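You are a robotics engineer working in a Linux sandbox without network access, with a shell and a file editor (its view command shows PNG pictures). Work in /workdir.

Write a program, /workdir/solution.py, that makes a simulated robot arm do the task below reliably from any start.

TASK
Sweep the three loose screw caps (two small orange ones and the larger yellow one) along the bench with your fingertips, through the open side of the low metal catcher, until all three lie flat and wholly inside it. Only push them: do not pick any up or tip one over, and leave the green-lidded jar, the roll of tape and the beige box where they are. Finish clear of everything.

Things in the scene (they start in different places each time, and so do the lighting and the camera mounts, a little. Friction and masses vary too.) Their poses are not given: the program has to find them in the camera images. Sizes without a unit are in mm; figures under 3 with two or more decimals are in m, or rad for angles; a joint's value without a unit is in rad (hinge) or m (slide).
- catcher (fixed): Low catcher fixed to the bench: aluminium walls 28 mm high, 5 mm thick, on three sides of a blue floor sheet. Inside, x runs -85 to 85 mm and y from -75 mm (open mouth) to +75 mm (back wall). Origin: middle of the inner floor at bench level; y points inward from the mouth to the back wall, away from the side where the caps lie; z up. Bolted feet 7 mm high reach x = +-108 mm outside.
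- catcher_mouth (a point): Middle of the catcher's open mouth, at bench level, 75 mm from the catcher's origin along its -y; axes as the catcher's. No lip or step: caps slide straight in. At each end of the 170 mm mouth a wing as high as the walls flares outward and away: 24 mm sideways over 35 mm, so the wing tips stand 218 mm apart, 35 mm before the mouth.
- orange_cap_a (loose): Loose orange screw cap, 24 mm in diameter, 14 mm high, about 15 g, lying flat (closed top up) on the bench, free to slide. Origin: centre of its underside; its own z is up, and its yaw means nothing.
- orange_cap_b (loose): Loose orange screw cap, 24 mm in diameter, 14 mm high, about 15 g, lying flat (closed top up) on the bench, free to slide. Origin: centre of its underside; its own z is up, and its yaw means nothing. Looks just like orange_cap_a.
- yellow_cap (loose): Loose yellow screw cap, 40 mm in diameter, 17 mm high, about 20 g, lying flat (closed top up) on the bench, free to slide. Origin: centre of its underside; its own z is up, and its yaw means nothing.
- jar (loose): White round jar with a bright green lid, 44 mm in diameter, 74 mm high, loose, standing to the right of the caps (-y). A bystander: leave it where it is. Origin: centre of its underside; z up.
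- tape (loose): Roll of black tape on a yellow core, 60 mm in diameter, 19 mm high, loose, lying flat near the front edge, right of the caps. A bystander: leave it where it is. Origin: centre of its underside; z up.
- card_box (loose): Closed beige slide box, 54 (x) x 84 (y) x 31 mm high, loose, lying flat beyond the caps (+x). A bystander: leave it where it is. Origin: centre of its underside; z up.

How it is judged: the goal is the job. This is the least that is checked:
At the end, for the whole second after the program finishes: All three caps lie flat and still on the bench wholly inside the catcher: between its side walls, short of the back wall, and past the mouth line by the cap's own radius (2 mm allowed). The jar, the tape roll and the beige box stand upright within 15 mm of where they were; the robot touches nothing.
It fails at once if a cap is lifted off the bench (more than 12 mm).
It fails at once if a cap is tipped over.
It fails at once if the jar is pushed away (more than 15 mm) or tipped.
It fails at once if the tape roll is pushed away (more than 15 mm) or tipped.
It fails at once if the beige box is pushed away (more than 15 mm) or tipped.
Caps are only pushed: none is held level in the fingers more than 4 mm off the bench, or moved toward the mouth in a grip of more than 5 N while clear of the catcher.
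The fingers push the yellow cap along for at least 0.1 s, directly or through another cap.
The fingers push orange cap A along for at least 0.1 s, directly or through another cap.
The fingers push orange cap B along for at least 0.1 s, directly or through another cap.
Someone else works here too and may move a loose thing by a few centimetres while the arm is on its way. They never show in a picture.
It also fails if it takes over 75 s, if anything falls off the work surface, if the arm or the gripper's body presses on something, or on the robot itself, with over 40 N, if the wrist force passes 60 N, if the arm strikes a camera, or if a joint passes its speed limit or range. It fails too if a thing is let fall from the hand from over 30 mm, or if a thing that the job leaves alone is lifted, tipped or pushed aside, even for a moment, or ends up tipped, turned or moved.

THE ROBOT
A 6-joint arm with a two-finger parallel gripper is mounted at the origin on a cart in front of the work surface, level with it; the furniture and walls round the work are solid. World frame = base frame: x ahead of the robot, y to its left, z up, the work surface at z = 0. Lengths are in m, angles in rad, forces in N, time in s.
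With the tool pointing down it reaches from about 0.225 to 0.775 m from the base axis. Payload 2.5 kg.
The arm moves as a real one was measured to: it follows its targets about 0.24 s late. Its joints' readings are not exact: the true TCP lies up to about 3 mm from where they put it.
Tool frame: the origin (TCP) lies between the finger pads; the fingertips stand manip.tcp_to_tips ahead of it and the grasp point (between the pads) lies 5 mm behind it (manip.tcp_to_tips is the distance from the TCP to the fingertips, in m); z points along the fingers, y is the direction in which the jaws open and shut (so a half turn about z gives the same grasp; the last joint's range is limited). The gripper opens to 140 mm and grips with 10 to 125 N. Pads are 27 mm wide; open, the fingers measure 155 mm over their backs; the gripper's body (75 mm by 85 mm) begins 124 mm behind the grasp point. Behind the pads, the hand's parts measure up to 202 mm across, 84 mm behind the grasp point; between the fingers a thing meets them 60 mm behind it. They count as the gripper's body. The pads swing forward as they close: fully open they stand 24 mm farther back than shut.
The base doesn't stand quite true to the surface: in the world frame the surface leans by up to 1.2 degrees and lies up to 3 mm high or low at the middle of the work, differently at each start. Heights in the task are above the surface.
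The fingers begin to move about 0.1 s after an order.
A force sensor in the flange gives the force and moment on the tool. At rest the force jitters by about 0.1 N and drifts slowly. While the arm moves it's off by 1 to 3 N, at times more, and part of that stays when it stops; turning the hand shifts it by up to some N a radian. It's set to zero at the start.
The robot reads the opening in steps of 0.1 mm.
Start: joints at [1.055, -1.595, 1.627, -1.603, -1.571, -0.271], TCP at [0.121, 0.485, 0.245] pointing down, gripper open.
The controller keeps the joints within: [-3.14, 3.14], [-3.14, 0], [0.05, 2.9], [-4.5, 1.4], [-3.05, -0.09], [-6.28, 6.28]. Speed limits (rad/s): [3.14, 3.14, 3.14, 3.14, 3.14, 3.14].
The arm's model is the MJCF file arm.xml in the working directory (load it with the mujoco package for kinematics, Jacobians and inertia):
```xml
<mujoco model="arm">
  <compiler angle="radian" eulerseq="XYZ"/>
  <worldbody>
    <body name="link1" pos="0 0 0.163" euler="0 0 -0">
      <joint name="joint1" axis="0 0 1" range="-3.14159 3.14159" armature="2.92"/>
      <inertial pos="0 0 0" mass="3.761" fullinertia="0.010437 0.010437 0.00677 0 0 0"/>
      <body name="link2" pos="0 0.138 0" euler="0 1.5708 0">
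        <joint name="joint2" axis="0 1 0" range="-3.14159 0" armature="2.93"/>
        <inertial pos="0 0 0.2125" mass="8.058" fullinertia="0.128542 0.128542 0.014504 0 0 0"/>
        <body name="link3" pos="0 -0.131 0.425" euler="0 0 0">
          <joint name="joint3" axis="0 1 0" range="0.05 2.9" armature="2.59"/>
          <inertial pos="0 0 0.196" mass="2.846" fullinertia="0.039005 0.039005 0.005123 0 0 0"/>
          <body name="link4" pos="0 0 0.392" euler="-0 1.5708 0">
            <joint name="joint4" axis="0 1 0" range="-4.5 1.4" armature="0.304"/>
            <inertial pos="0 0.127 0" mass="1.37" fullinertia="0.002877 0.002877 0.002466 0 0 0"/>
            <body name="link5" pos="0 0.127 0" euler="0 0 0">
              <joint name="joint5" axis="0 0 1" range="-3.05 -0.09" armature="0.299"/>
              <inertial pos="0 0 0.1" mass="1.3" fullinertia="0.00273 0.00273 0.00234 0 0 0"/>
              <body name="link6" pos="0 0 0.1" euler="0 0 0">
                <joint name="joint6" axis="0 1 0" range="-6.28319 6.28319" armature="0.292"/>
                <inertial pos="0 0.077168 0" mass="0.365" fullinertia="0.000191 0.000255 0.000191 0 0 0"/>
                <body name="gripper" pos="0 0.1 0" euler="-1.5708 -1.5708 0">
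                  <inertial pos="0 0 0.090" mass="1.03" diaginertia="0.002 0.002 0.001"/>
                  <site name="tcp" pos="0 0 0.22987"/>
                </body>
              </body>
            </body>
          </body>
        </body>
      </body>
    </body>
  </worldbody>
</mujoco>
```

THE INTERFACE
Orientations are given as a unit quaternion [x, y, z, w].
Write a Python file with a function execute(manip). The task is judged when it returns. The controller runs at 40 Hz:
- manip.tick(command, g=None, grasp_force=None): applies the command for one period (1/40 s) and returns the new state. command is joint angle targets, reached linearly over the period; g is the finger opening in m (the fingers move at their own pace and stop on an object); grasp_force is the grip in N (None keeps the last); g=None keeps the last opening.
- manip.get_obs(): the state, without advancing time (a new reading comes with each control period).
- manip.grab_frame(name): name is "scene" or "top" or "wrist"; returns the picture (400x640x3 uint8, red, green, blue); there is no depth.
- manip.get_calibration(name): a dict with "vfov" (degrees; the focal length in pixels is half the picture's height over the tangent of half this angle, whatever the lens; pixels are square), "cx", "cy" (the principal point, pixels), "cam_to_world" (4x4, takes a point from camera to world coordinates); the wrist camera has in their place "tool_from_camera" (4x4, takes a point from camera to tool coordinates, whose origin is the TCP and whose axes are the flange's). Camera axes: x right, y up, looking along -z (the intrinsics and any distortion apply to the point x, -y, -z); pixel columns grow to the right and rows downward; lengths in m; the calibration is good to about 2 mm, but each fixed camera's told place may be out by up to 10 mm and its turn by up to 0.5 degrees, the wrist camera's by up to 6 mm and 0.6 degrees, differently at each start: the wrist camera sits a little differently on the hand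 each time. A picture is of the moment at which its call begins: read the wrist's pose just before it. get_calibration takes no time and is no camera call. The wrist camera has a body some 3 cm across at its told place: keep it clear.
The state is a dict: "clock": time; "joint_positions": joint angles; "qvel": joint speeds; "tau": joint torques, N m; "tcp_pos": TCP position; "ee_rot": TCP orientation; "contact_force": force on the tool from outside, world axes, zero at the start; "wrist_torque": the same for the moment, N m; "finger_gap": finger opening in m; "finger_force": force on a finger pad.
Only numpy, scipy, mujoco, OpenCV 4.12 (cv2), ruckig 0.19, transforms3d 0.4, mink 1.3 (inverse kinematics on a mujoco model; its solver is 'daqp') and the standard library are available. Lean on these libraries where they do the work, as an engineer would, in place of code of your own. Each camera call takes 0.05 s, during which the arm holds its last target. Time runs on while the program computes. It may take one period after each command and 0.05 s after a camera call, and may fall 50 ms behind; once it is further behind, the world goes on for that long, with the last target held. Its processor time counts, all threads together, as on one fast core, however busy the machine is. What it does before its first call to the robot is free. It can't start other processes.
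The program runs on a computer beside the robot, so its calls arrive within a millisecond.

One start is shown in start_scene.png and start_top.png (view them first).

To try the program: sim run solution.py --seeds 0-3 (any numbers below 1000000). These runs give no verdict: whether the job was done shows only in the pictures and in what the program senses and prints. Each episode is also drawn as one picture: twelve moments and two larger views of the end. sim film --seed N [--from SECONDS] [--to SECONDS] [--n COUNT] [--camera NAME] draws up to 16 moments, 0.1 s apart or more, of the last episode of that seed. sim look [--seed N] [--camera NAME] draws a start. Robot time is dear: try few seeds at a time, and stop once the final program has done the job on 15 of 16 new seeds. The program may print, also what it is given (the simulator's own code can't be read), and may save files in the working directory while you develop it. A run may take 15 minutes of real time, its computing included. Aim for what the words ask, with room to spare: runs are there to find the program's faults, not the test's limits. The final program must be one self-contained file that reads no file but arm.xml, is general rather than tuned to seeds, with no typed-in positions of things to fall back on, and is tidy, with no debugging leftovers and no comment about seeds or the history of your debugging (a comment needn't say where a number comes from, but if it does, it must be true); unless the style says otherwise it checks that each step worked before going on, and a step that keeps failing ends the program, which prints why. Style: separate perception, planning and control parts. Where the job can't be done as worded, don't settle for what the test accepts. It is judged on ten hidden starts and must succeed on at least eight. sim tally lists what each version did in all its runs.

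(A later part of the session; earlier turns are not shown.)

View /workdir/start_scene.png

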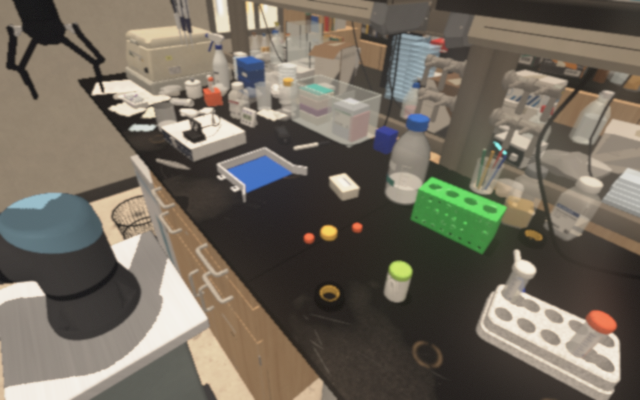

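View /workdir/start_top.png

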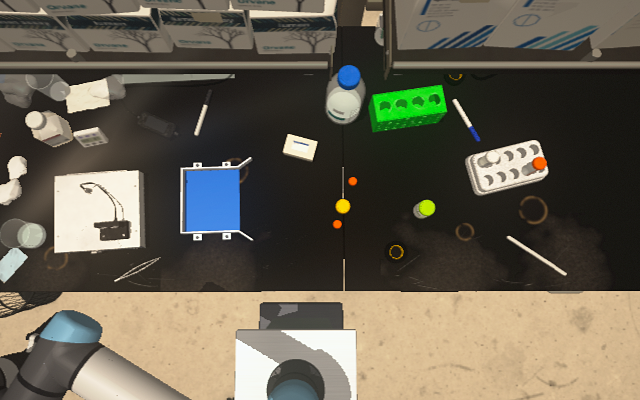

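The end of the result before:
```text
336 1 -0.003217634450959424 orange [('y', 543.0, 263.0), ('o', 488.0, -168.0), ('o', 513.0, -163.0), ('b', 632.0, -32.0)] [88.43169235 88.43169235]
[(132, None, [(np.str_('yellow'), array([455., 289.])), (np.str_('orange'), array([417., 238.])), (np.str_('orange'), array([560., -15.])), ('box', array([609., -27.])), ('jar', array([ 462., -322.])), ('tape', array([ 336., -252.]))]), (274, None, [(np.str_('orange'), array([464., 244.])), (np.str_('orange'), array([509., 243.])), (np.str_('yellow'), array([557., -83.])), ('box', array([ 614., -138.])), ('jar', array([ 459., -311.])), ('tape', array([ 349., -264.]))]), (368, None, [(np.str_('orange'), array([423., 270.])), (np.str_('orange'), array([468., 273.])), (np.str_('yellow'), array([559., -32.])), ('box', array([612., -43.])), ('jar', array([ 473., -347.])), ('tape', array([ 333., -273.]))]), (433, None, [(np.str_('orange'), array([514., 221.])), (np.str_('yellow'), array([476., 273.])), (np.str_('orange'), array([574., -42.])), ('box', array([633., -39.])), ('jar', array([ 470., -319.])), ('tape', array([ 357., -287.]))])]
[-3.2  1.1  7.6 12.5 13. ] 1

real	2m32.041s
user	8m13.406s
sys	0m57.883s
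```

```bash
cd /workdir; sim run solution.py --seeds 1000-1007; 
```

```text
seed 1000: ran (45.48 s, 0.46 s of it while the program computed)
  peaks (forces smoothed over 0.04 s; joint_speed as a share of its limit): {'wrist_N': 7.18, 'joint_speed': 0.32}; upsets: ['orange_cap_a was moved 30 mm at 1.6 s']
  printed:
    [ 9.8 s] something has moved: planning again
    [19.3 s] orange cap pushed home
    [30.3 s] yellow cap pushed home
    [43.0 s] orange cap pushed home
    [44.1 s] done: orange cap +26 mm inward and +46 mm sideways of the catcher's middle
    [44.1 s] done: orange cap +26 mm inward and +1 mm sideways of the catcher's middle
    [44.1 s] done: yellow cap +28 mm inward and -46 mm sideways of the catcher's middle
seed 1001: ran (46.35 s, 0.4 s of it while the program computed)
  peaks (forces smoothed over 0.04 s; joint_speed as a share of its limit): {'wrist_N': 10.24, 'joint_speed': 0.42}; upsets: ['orange_cap_a was moved 31 mm at 7.8 s']
  printed:
    [ 8.7 s] something has moved: planning again
    [21.6 s] yellow cap pushed home
    [32.8 s] orange cap pushed home
    [43.9 s] orange cap pushed home
    [45.0 s] done: orange cap -21 mm inward and +45 mm sideways of the catcher's middle
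    [45.0 s] done: orange cap -20 mm inward and -45 mm sideways of the catcher's middle
    [45.0 s] done: yellow cap +24 mm inward and +1 mm sideways of the catcher's middle
seed 1002: ran (44.14 s, 0.77 s of it while the program computed)
  peaks (forces smoothed over 0.04 s; joint_speed as a share of its limit): {'wrist_N': 11.79, 'joint_speed': 0.36}
  printed:
    [18.2 s] orange cap pushed home
    [30.2 s] orange cap pushed home
    [41.6 s] yellow cap pushed home
    [42.7 s] done: orange cap +26 mm inward and -46 mm sideways of the catcher's middle
    [42.7 s] done: orange cap +25 mm inward and -0 mm sideways of the catcher's middle
    [42.7 s] done: yellow cap +25 mm inward and +45 mm sideways of the catcher's middle
seed 1003: ran (41.64 s, 0.64 s of it while the program computed)
  peaks (forces smoothed over 0.04 s; joint_speed as a share of its limit): {'wrist_N': 10.25, 'joint_speed': 0.4}; upsets: ['orange_cap_a was moved 34 mm at 2.1 s']
  printed:
    [18.7 s] yellow cap pushed home
    [28.7 s] orange cap pushed home
    [39.1 s] orange cap pushed home
    [40.2 s] done: orange cap -21 mm inward and +46 mm sideways of the catcher's middle
    [40.2 s] done: orange cap -20 mm inward and -44 mm sideways of the catcher's middle
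    [40.2 s] done: yellow cap +24 mm inward and +1 mm sideways of the catcher's middle
seed 1004: ran (42.79 s, 0.39 s of it while the program computed)
  peaks (forces smoothed over 0.04 s; joint_speed as a share of its limit): {'wrist_N': 9.4, 'joint_speed': 0.38}; upsets: ['orange_cap_a was moved 32 mm at 1.7 s']
  printed:
    [18.3 s] orange cap pushed home
    [29.3 s] orange cap pushed home
    [40.3 s] yellow cap pushed home
    [41.4 s] done: orange cap +26 mm inward and -46 mm sideways of the catcher's middle
    [41.4 s] done: orange cap +24 mm inward and +45 mm sideways of the catcher's middle
    [41.4 s] done: yellow cap -20 mm inward and -0 mm sideways of the catcher's middle
seed 1005: ran (46.34 s, 0.44 s of it while the program computed)
  peaks (forces smoothed over 0.04 s; joint_speed as a share of its limit): {'wrist_N': 10.9, 'joint_speed': 0.39}
  printed:
    [18.8 s] orange cap pushed home
    [31.3 s] orange cap pushed home
    [43.8 s] yellow cap pushed home
    [44.9 s] done: orange cap +26 mm inward and +1 mm sideways of the catcher's middle
    [44.9 s] done: orange cap +26 mm inward and +46 mm sideways of the catcher's middle
    [44.9 s] done: yellow cap +26 mm inward and -46 mm sideways of the catcher's middle
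seed 1006: ran (46.3 s, 0.25 s of it while the program computed)
  peaks (forces smoothed over 0.04 s; joint_speed as a share of its limit): {'wrist_N': 8.72, 'joint_speed': 0.36}; upsets: ['orange_cap_a was moved 27 mm at 6.6 s']
  printed:
    [ 7.6 s] something has moved: planning again
    [21.5 s] yellow cap pushed home
    [33.2 s] orange cap pushed home
    [43.9 s] orange cap pushed home
    [44.9 s] done: orange cap -20 mm inward and -45 mm sideways of the catcher's middle
    [44.9 s] done: orange cap +23 mm inward and -44 mm sideways of the catcher's middle
    [44.9 s] done: yellow cap +23 mm inward and -0 mm sideways of the catcher's middle
seed 1007: ran (47.12 s, 0.54 s of it while the program computed)
  peaks (forces smoothed over 0.04 s; joint_speed as a share of its limit): {'wrist_N': 7.97, 'joint_speed': 0.36}; upsets: ['orange_cap_a was moved 19 mm at 1.6 s']
  printed:
    [ 9.3 s] something has moved: planning again
    [19.6 s] orange cap pushed home
    [32.7 s] orange cap pushed home
    [44.5 s] yellow cap pushed home
    [45.7 s] done: orange cap +25 mm inward and +0 mm sideways of the catcher's middle
    [45.7 s] done: orange cap +25 mm inward and -45 mm sideways of the catcher's middle
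    [45.7 s] done: yellow cap -20 mm inward and +45 mm sideways of the catcher's middle
seed 1000 drawn, picture: /workdir/pics/film_35_1000.png
seed 1001 drawn, picture: /workdir/pics/film_35_1001.png
seed 1002 drawn, picture: /workdir/pics/film_35_1002.png
seed 1003 drawn, picture: /workdir/pics/film_35_1003.png
seed 1004 drawn, picture: /workdir/pics/film_35_1004.png
seed 1005 drawn, picture: /workdir/pics/film_35_1005.png
seed 1006 drawn, picture: /workdir/pics/film_35_1006.png
seed 1007 drawn, picture: /workdir/pics/film_35_1007.png
8 run
```

```bash
cd /workdir; sim tally solution.py; md5sum solution.py; ls pics | grep _10
```

```text
version 1, probe.py: 4 runs, on seeds 0-3; peak wrist force 0 N, highest fall 0 mm, largest shift of a thing to be left alone 0 mm
version 2, explore.py: 1 runs, on seeds 0; peak wrist force 17 N, highest fall 0 mm, largest shift of a thing to be left alone 0 mm
version 3, rec.py: 3 runs, on seeds 0-2; peak wrist force 10 N, highest fall 0 mm, largest shift of a thing to be left alone 0 mm
version 4, rec.py: 4 runs, on seeds 0-3; peak wrist force 12 N, highest fall 0 mm, largest shift of a thing to be left alone 0 mm
version 5, rec.py: 7 runs, on seeds 1,4-9; peak wrist force 12 N, highest fall 0 mm, largest shift of a thing to be left alone 0 mm
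version 6, rec.py: 8 runs, on seeds 10-17; peak wrist force 12 N, highest fall 0 mm, largest shift of a thing to be left alone 0 mm
version 7, solution.py as it stands: 8 runs, on seeds 1000-1007; peak wrist force 12 N, highest fall 0 mm, largest shift of a thing to be left alone 0 mm
fc3068da70b1e38d9bb51f0244d77b42  solution.py
film_27_10.png
film_35_1000.png
film_35_1001.png
film_35_1002.png
film_35_1003.png
film_35_1004.png
film_35_1005.png
film_35_1006.png
film_35_1007.png
```

```bash
cd /workdir; sim run solution.py --seeds 1008-1015 | grep -v drawn; sim tally solution.py | tail -1
python - <<'E'
import cv2,glob,numpy as np
for n,rng in(('a',range(1000,1008)),('b',range(1008,1016))):
    ims=[cv2.resize(cv2.imread(glob.glob(f'pics/film_*_{s}.png')[0])[675:],(900,338)) for s in rng]
    cv2.imwrite(f'dev/end_{n}.png',np.vstack([np.hstack(ims[i:i+2]) for i in range(0,8,2)]))
E
```

View /workdir/dev/end_a.png

View /workdir/dev/end_b.png

```text
seed 1008: ran (44.73 s, 1.0 s of it while the program computed)
  peaks (forces smoothed over 0.04 s; joint_speed as a share of its limit): {'wrist_N': 7.65, 'joint_speed': 0.42}; upsets: ['orange_cap_a was moved 19 mm at 7.2 s']
  printed:
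    [19.3 s] yellow cap pushed home
    [30.4 s] orange cap pushed home
    [42.3 s] orange cap pushed home
    [43.3 s] done: orange cap +26 mm inward and -44 mm sideways of the catcher's middle
    [43.3 s] done: orange cap -20 mm inward and +46 mm sideways of the catcher's middle
    [43.3 s] done: yellow cap +26 mm inward and +2 mm sideways of the catcher's middle
seed 1009: ran (46.77 s, 0.42 s of it while the program computed)
  peaks (forces smoothed over 0.04 s; joint_speed as a share of its limit): {'wrist_N': 8.04, 'joint_speed': 0.35}; upsets: ['orange_cap_a was moved 32 mm at 7.1 s']
  printed:
    [19.4 s] orange cap pushed home
    [32.1 s] orange cap pushed home
    [44.2 s] yellow cap pushed home
    [45.4 s] done: orange cap +23 mm inward and -45 mm sideways of the catcher's middle
    [45.4 s] done: orange cap +22 mm inward and +0 mm sideways of the catcher's middle
    [45.4 s] done: yellow cap -23 mm inward and +45 mm sideways of the catcher's middle
seed 1010: ran (42.83 s, 0.61 s of it while the program computed)
  peaks (forces smoothed over 0.04 s; joint_speed as a share of its limit): {'wrist_N': 8.8, 'joint_speed': 0.45}
  printed:
    [18.0 s] yellow cap pushed home
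    [29.5 s] orange cap pushed home
    [40.2 s] orange cap pushed home
    [41.4 s] done: orange cap +24 mm inward and +45 mm sideways of the catcher's middle
    [41.4 s] done: orange cap -21 mm inward and -44 mm sideways of the catcher's middle
    [41.4 s] done: yellow cap +24 mm inward and +1 mm sideways of the catcher's middle
seed 1011: ran (45.55 s, 0.62 s of it while the program computed)
  peaks (forces smoothed over 0.04 s; joint_speed as a share of its limit): {'wrist_N': 10.36, 'joint_speed': 0.33}; upsets: ['orange_cap_a was moved 32 mm at 7.4 s']
  printed:
    [19.4 s] yellow cap pushed home
    [32.0 s] orange cap pushed home
    [43.1 s] orange cap pushed home
    [44.1 s] done: orange cap -20 mm inward and -47 mm sideways of the catcher's middle
    [44.1 s] done: orange cap +24 mm inward and +45 mm sideways of the catcher's middle
    [44.1 s] done: yellow cap +24 mm inward and -0 mm sideways of the catcher's middle
seed 1012: ran (44.3 s, 0.35 s of it while the program computed)
  peaks (forces smoothed over 0.04 s; joint_speed as a share of its limit): {'wrist_N': 8.95, 'joint_speed': 0.39}
  printed:
    [18.9 s] orange cap pushed home
    [30.3 s] yellow cap pushed home
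    [41.8 s] orange cap pushed home
    [42.9 s] done: orange cap +25 mm inward and +47 mm sideways of the catcher's middle
    [42.9 s] done: orange cap +25 mm inward and +2 mm sideways of the catcher's middle
    [42.9 s] done: yellow cap +26 mm inward and -44 mm sideways of the catcher's middle
seed 1013: ran (44.88 s, 0.41 s of it while the program computed)
  peaks (forces smoothed over 0.04 s; joint_speed as a share of its limit): {'wrist_N': 10.7, 'joint_speed': 0.35}; upsets: ['orange_cap_a was moved 30 mm at 7.5 s']
  printed:
    [19.2 s] orange cap pushed home
    [30.2 s] orange cap pushed home
    [42.3 s] yellow cap pushed home
    [43.5 s] done: orange cap +25 mm inward and -45 mm sideways of the catcher's middle
    [43.5 s] done: orange cap +25 mm inward and +0 mm sideways of the catcher's middle
    [43.5 s] done: yellow cap +25 mm inward and +45 mm sideways of the catcher's middle
seed 1014: ran (45.51 s, 0.63 s of it while the program computed)
  peaks (forces smoothed over 0.04 s; joint_speed as a share of its limit): {'wrist_N': 8.16, 'joint_speed': 0.43}
  printed:
    [20.1 s] yellow cap pushed home
    [31.0 s] orange cap pushed home
    [42.9 s] orange cap pushed home
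    [44.1 s] done: orange cap -21 mm inward and +46 mm sideways of the catcher's middle
    [44.1 s] done: orange cap -20 mm inward and -44 mm sideways of the catcher's middle
    [44.1 s] done: yellow cap +25 mm inward and +2 mm sideways of the catcher's middle
seed 1015: ran (47.23 s, 0.33 s of it while the program computed)
  peaks (forces smoothed over 0.04 s; joint_speed as a share of its limit): {'wrist_N': 8.31, 'joint_speed': 0.34}; upsets: ['orange_cap_a was moved 29 mm at 7.1 s']
  printed:
    [18.7 s] orange cap pushed home
    [32.5 s] orange cap pushed home
    [44.7 s] yellow cap pushed home
    [45.8 s] done: orange cap +24 mm inward and +45 mm sideways of the catcher's middle
    [45.8 s] done: orange cap +25 mm inward and -1 mm sideways of the catcher's middle
    [45.8 s] done: yellow cap +24 mm inward and -46 mm sideways of the catcher's middle
8 run
version 7, solution.py as it stands: 16 runs, on seeds 1000-1015; peak wrist force 12 N, highest fall 0 mm, largest shift of a thing to be left alone 0 mm
```

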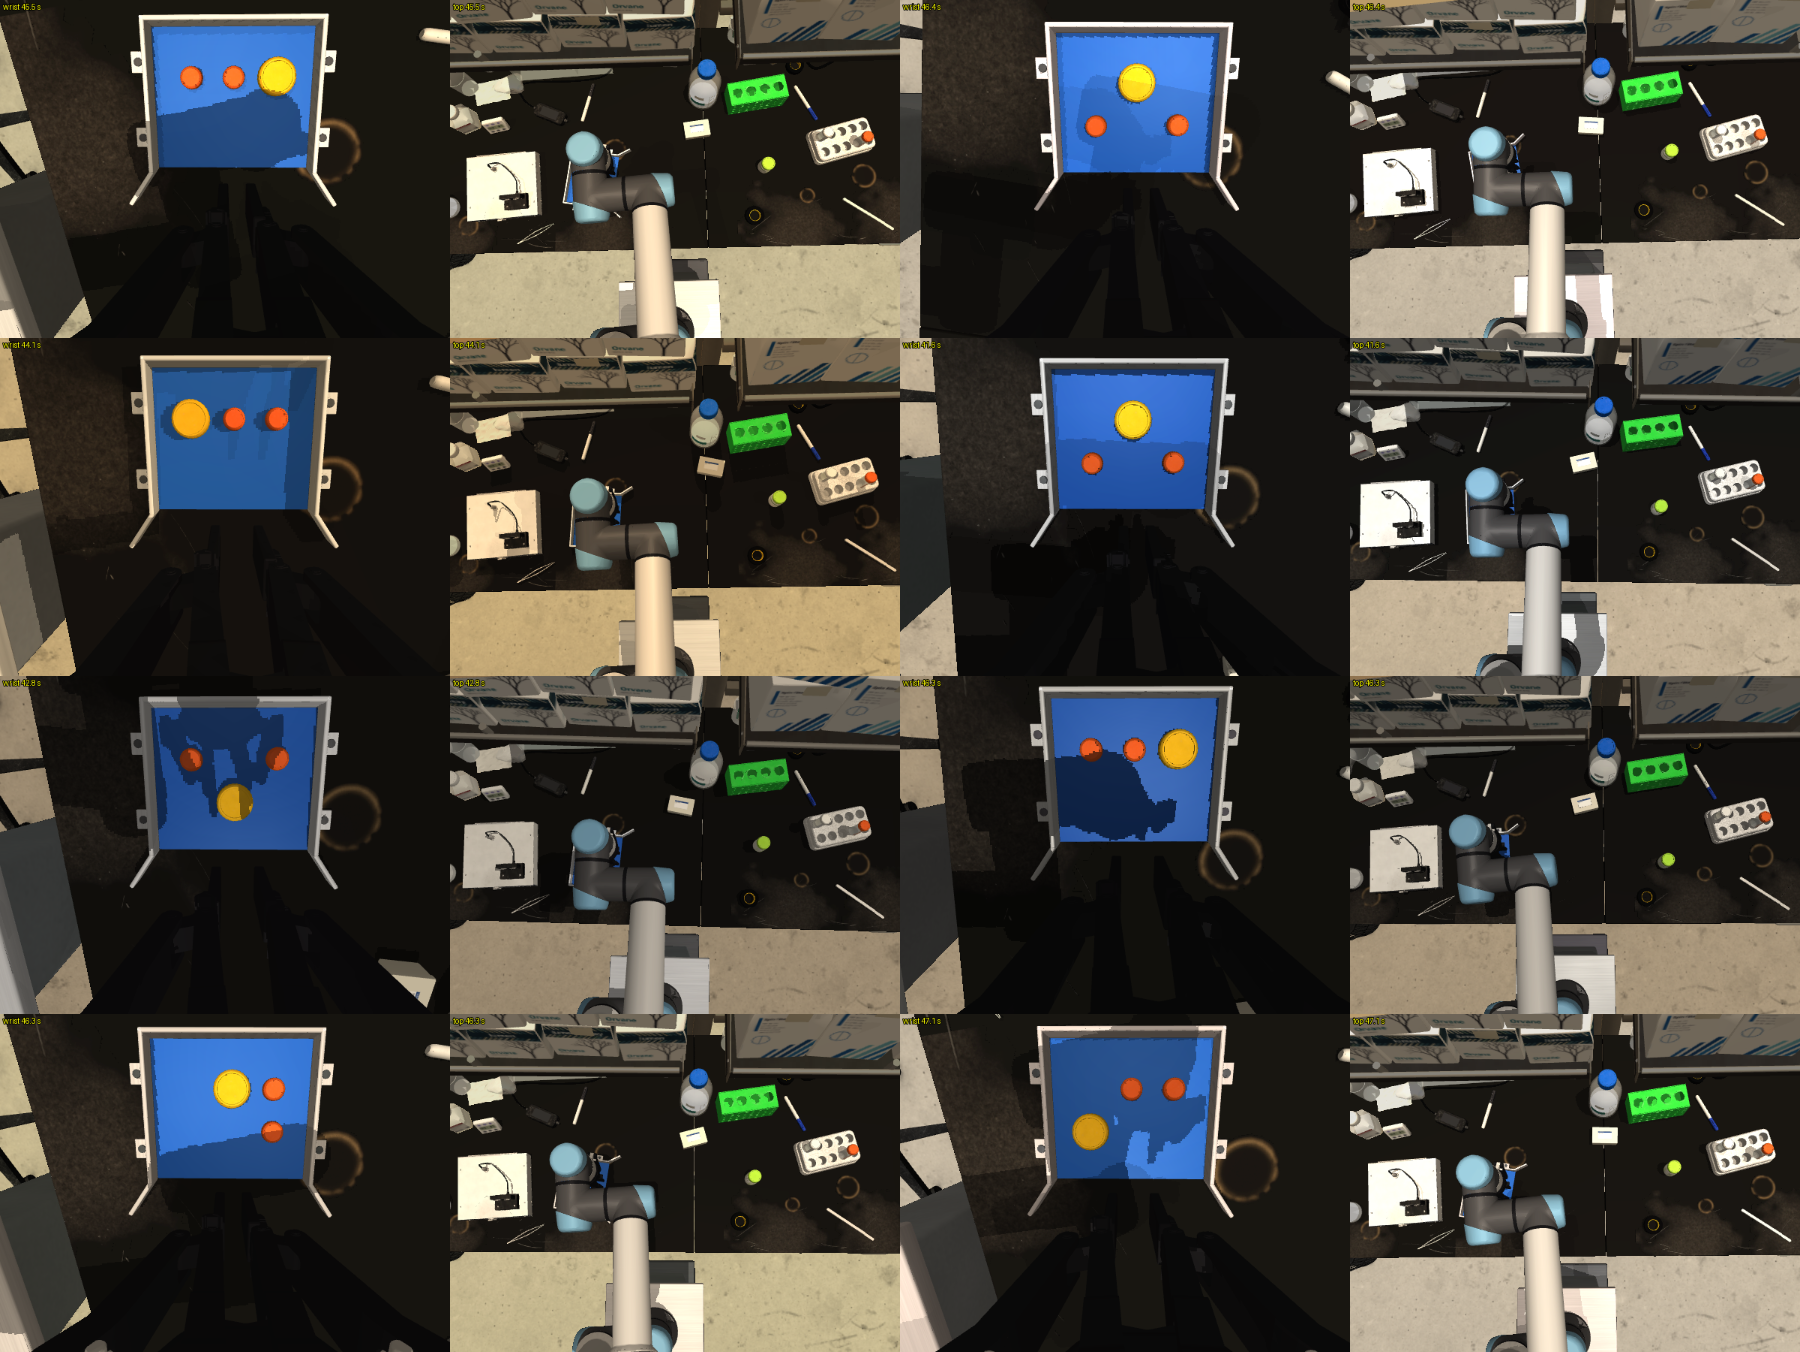

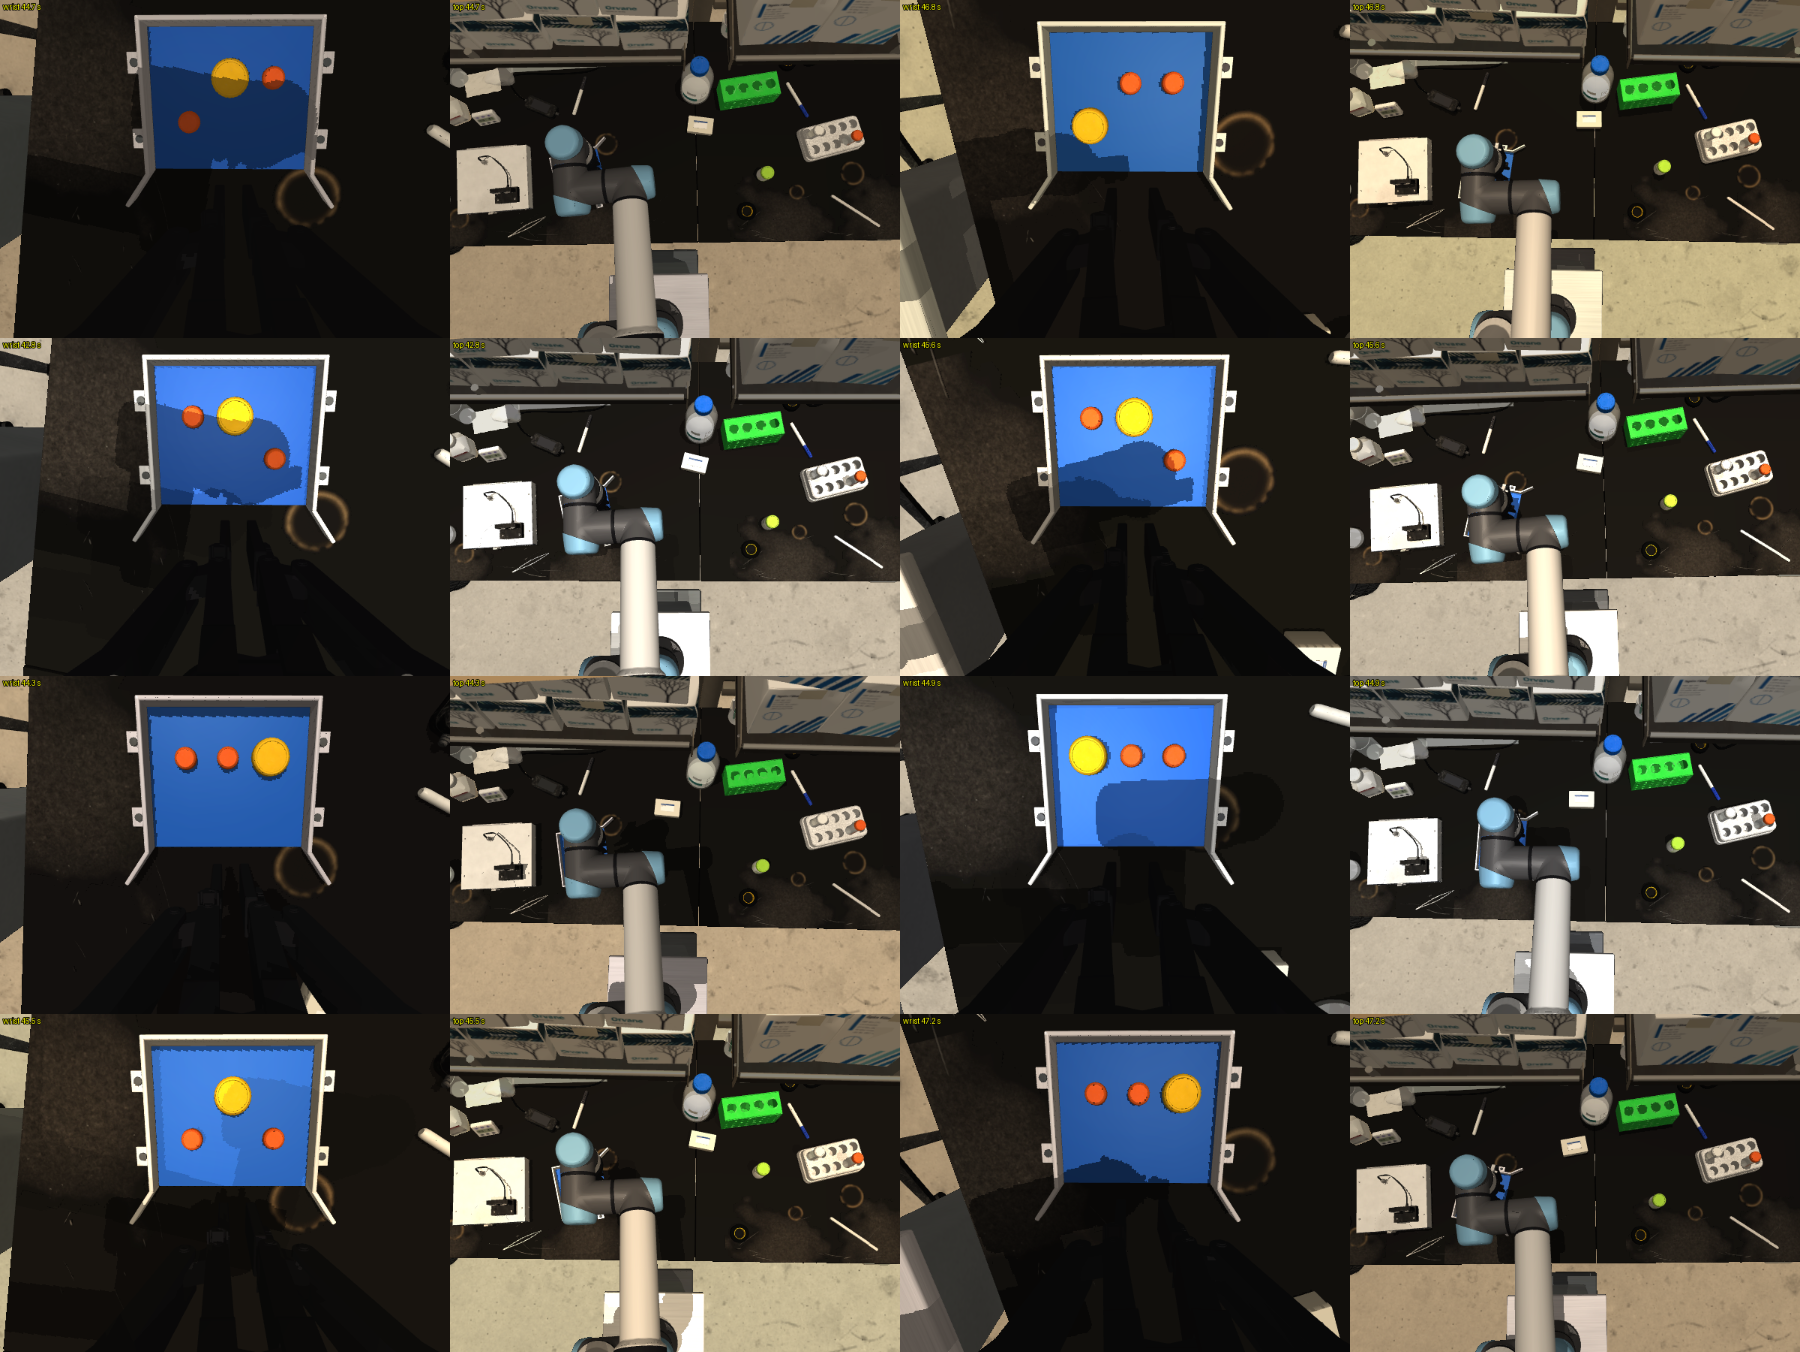

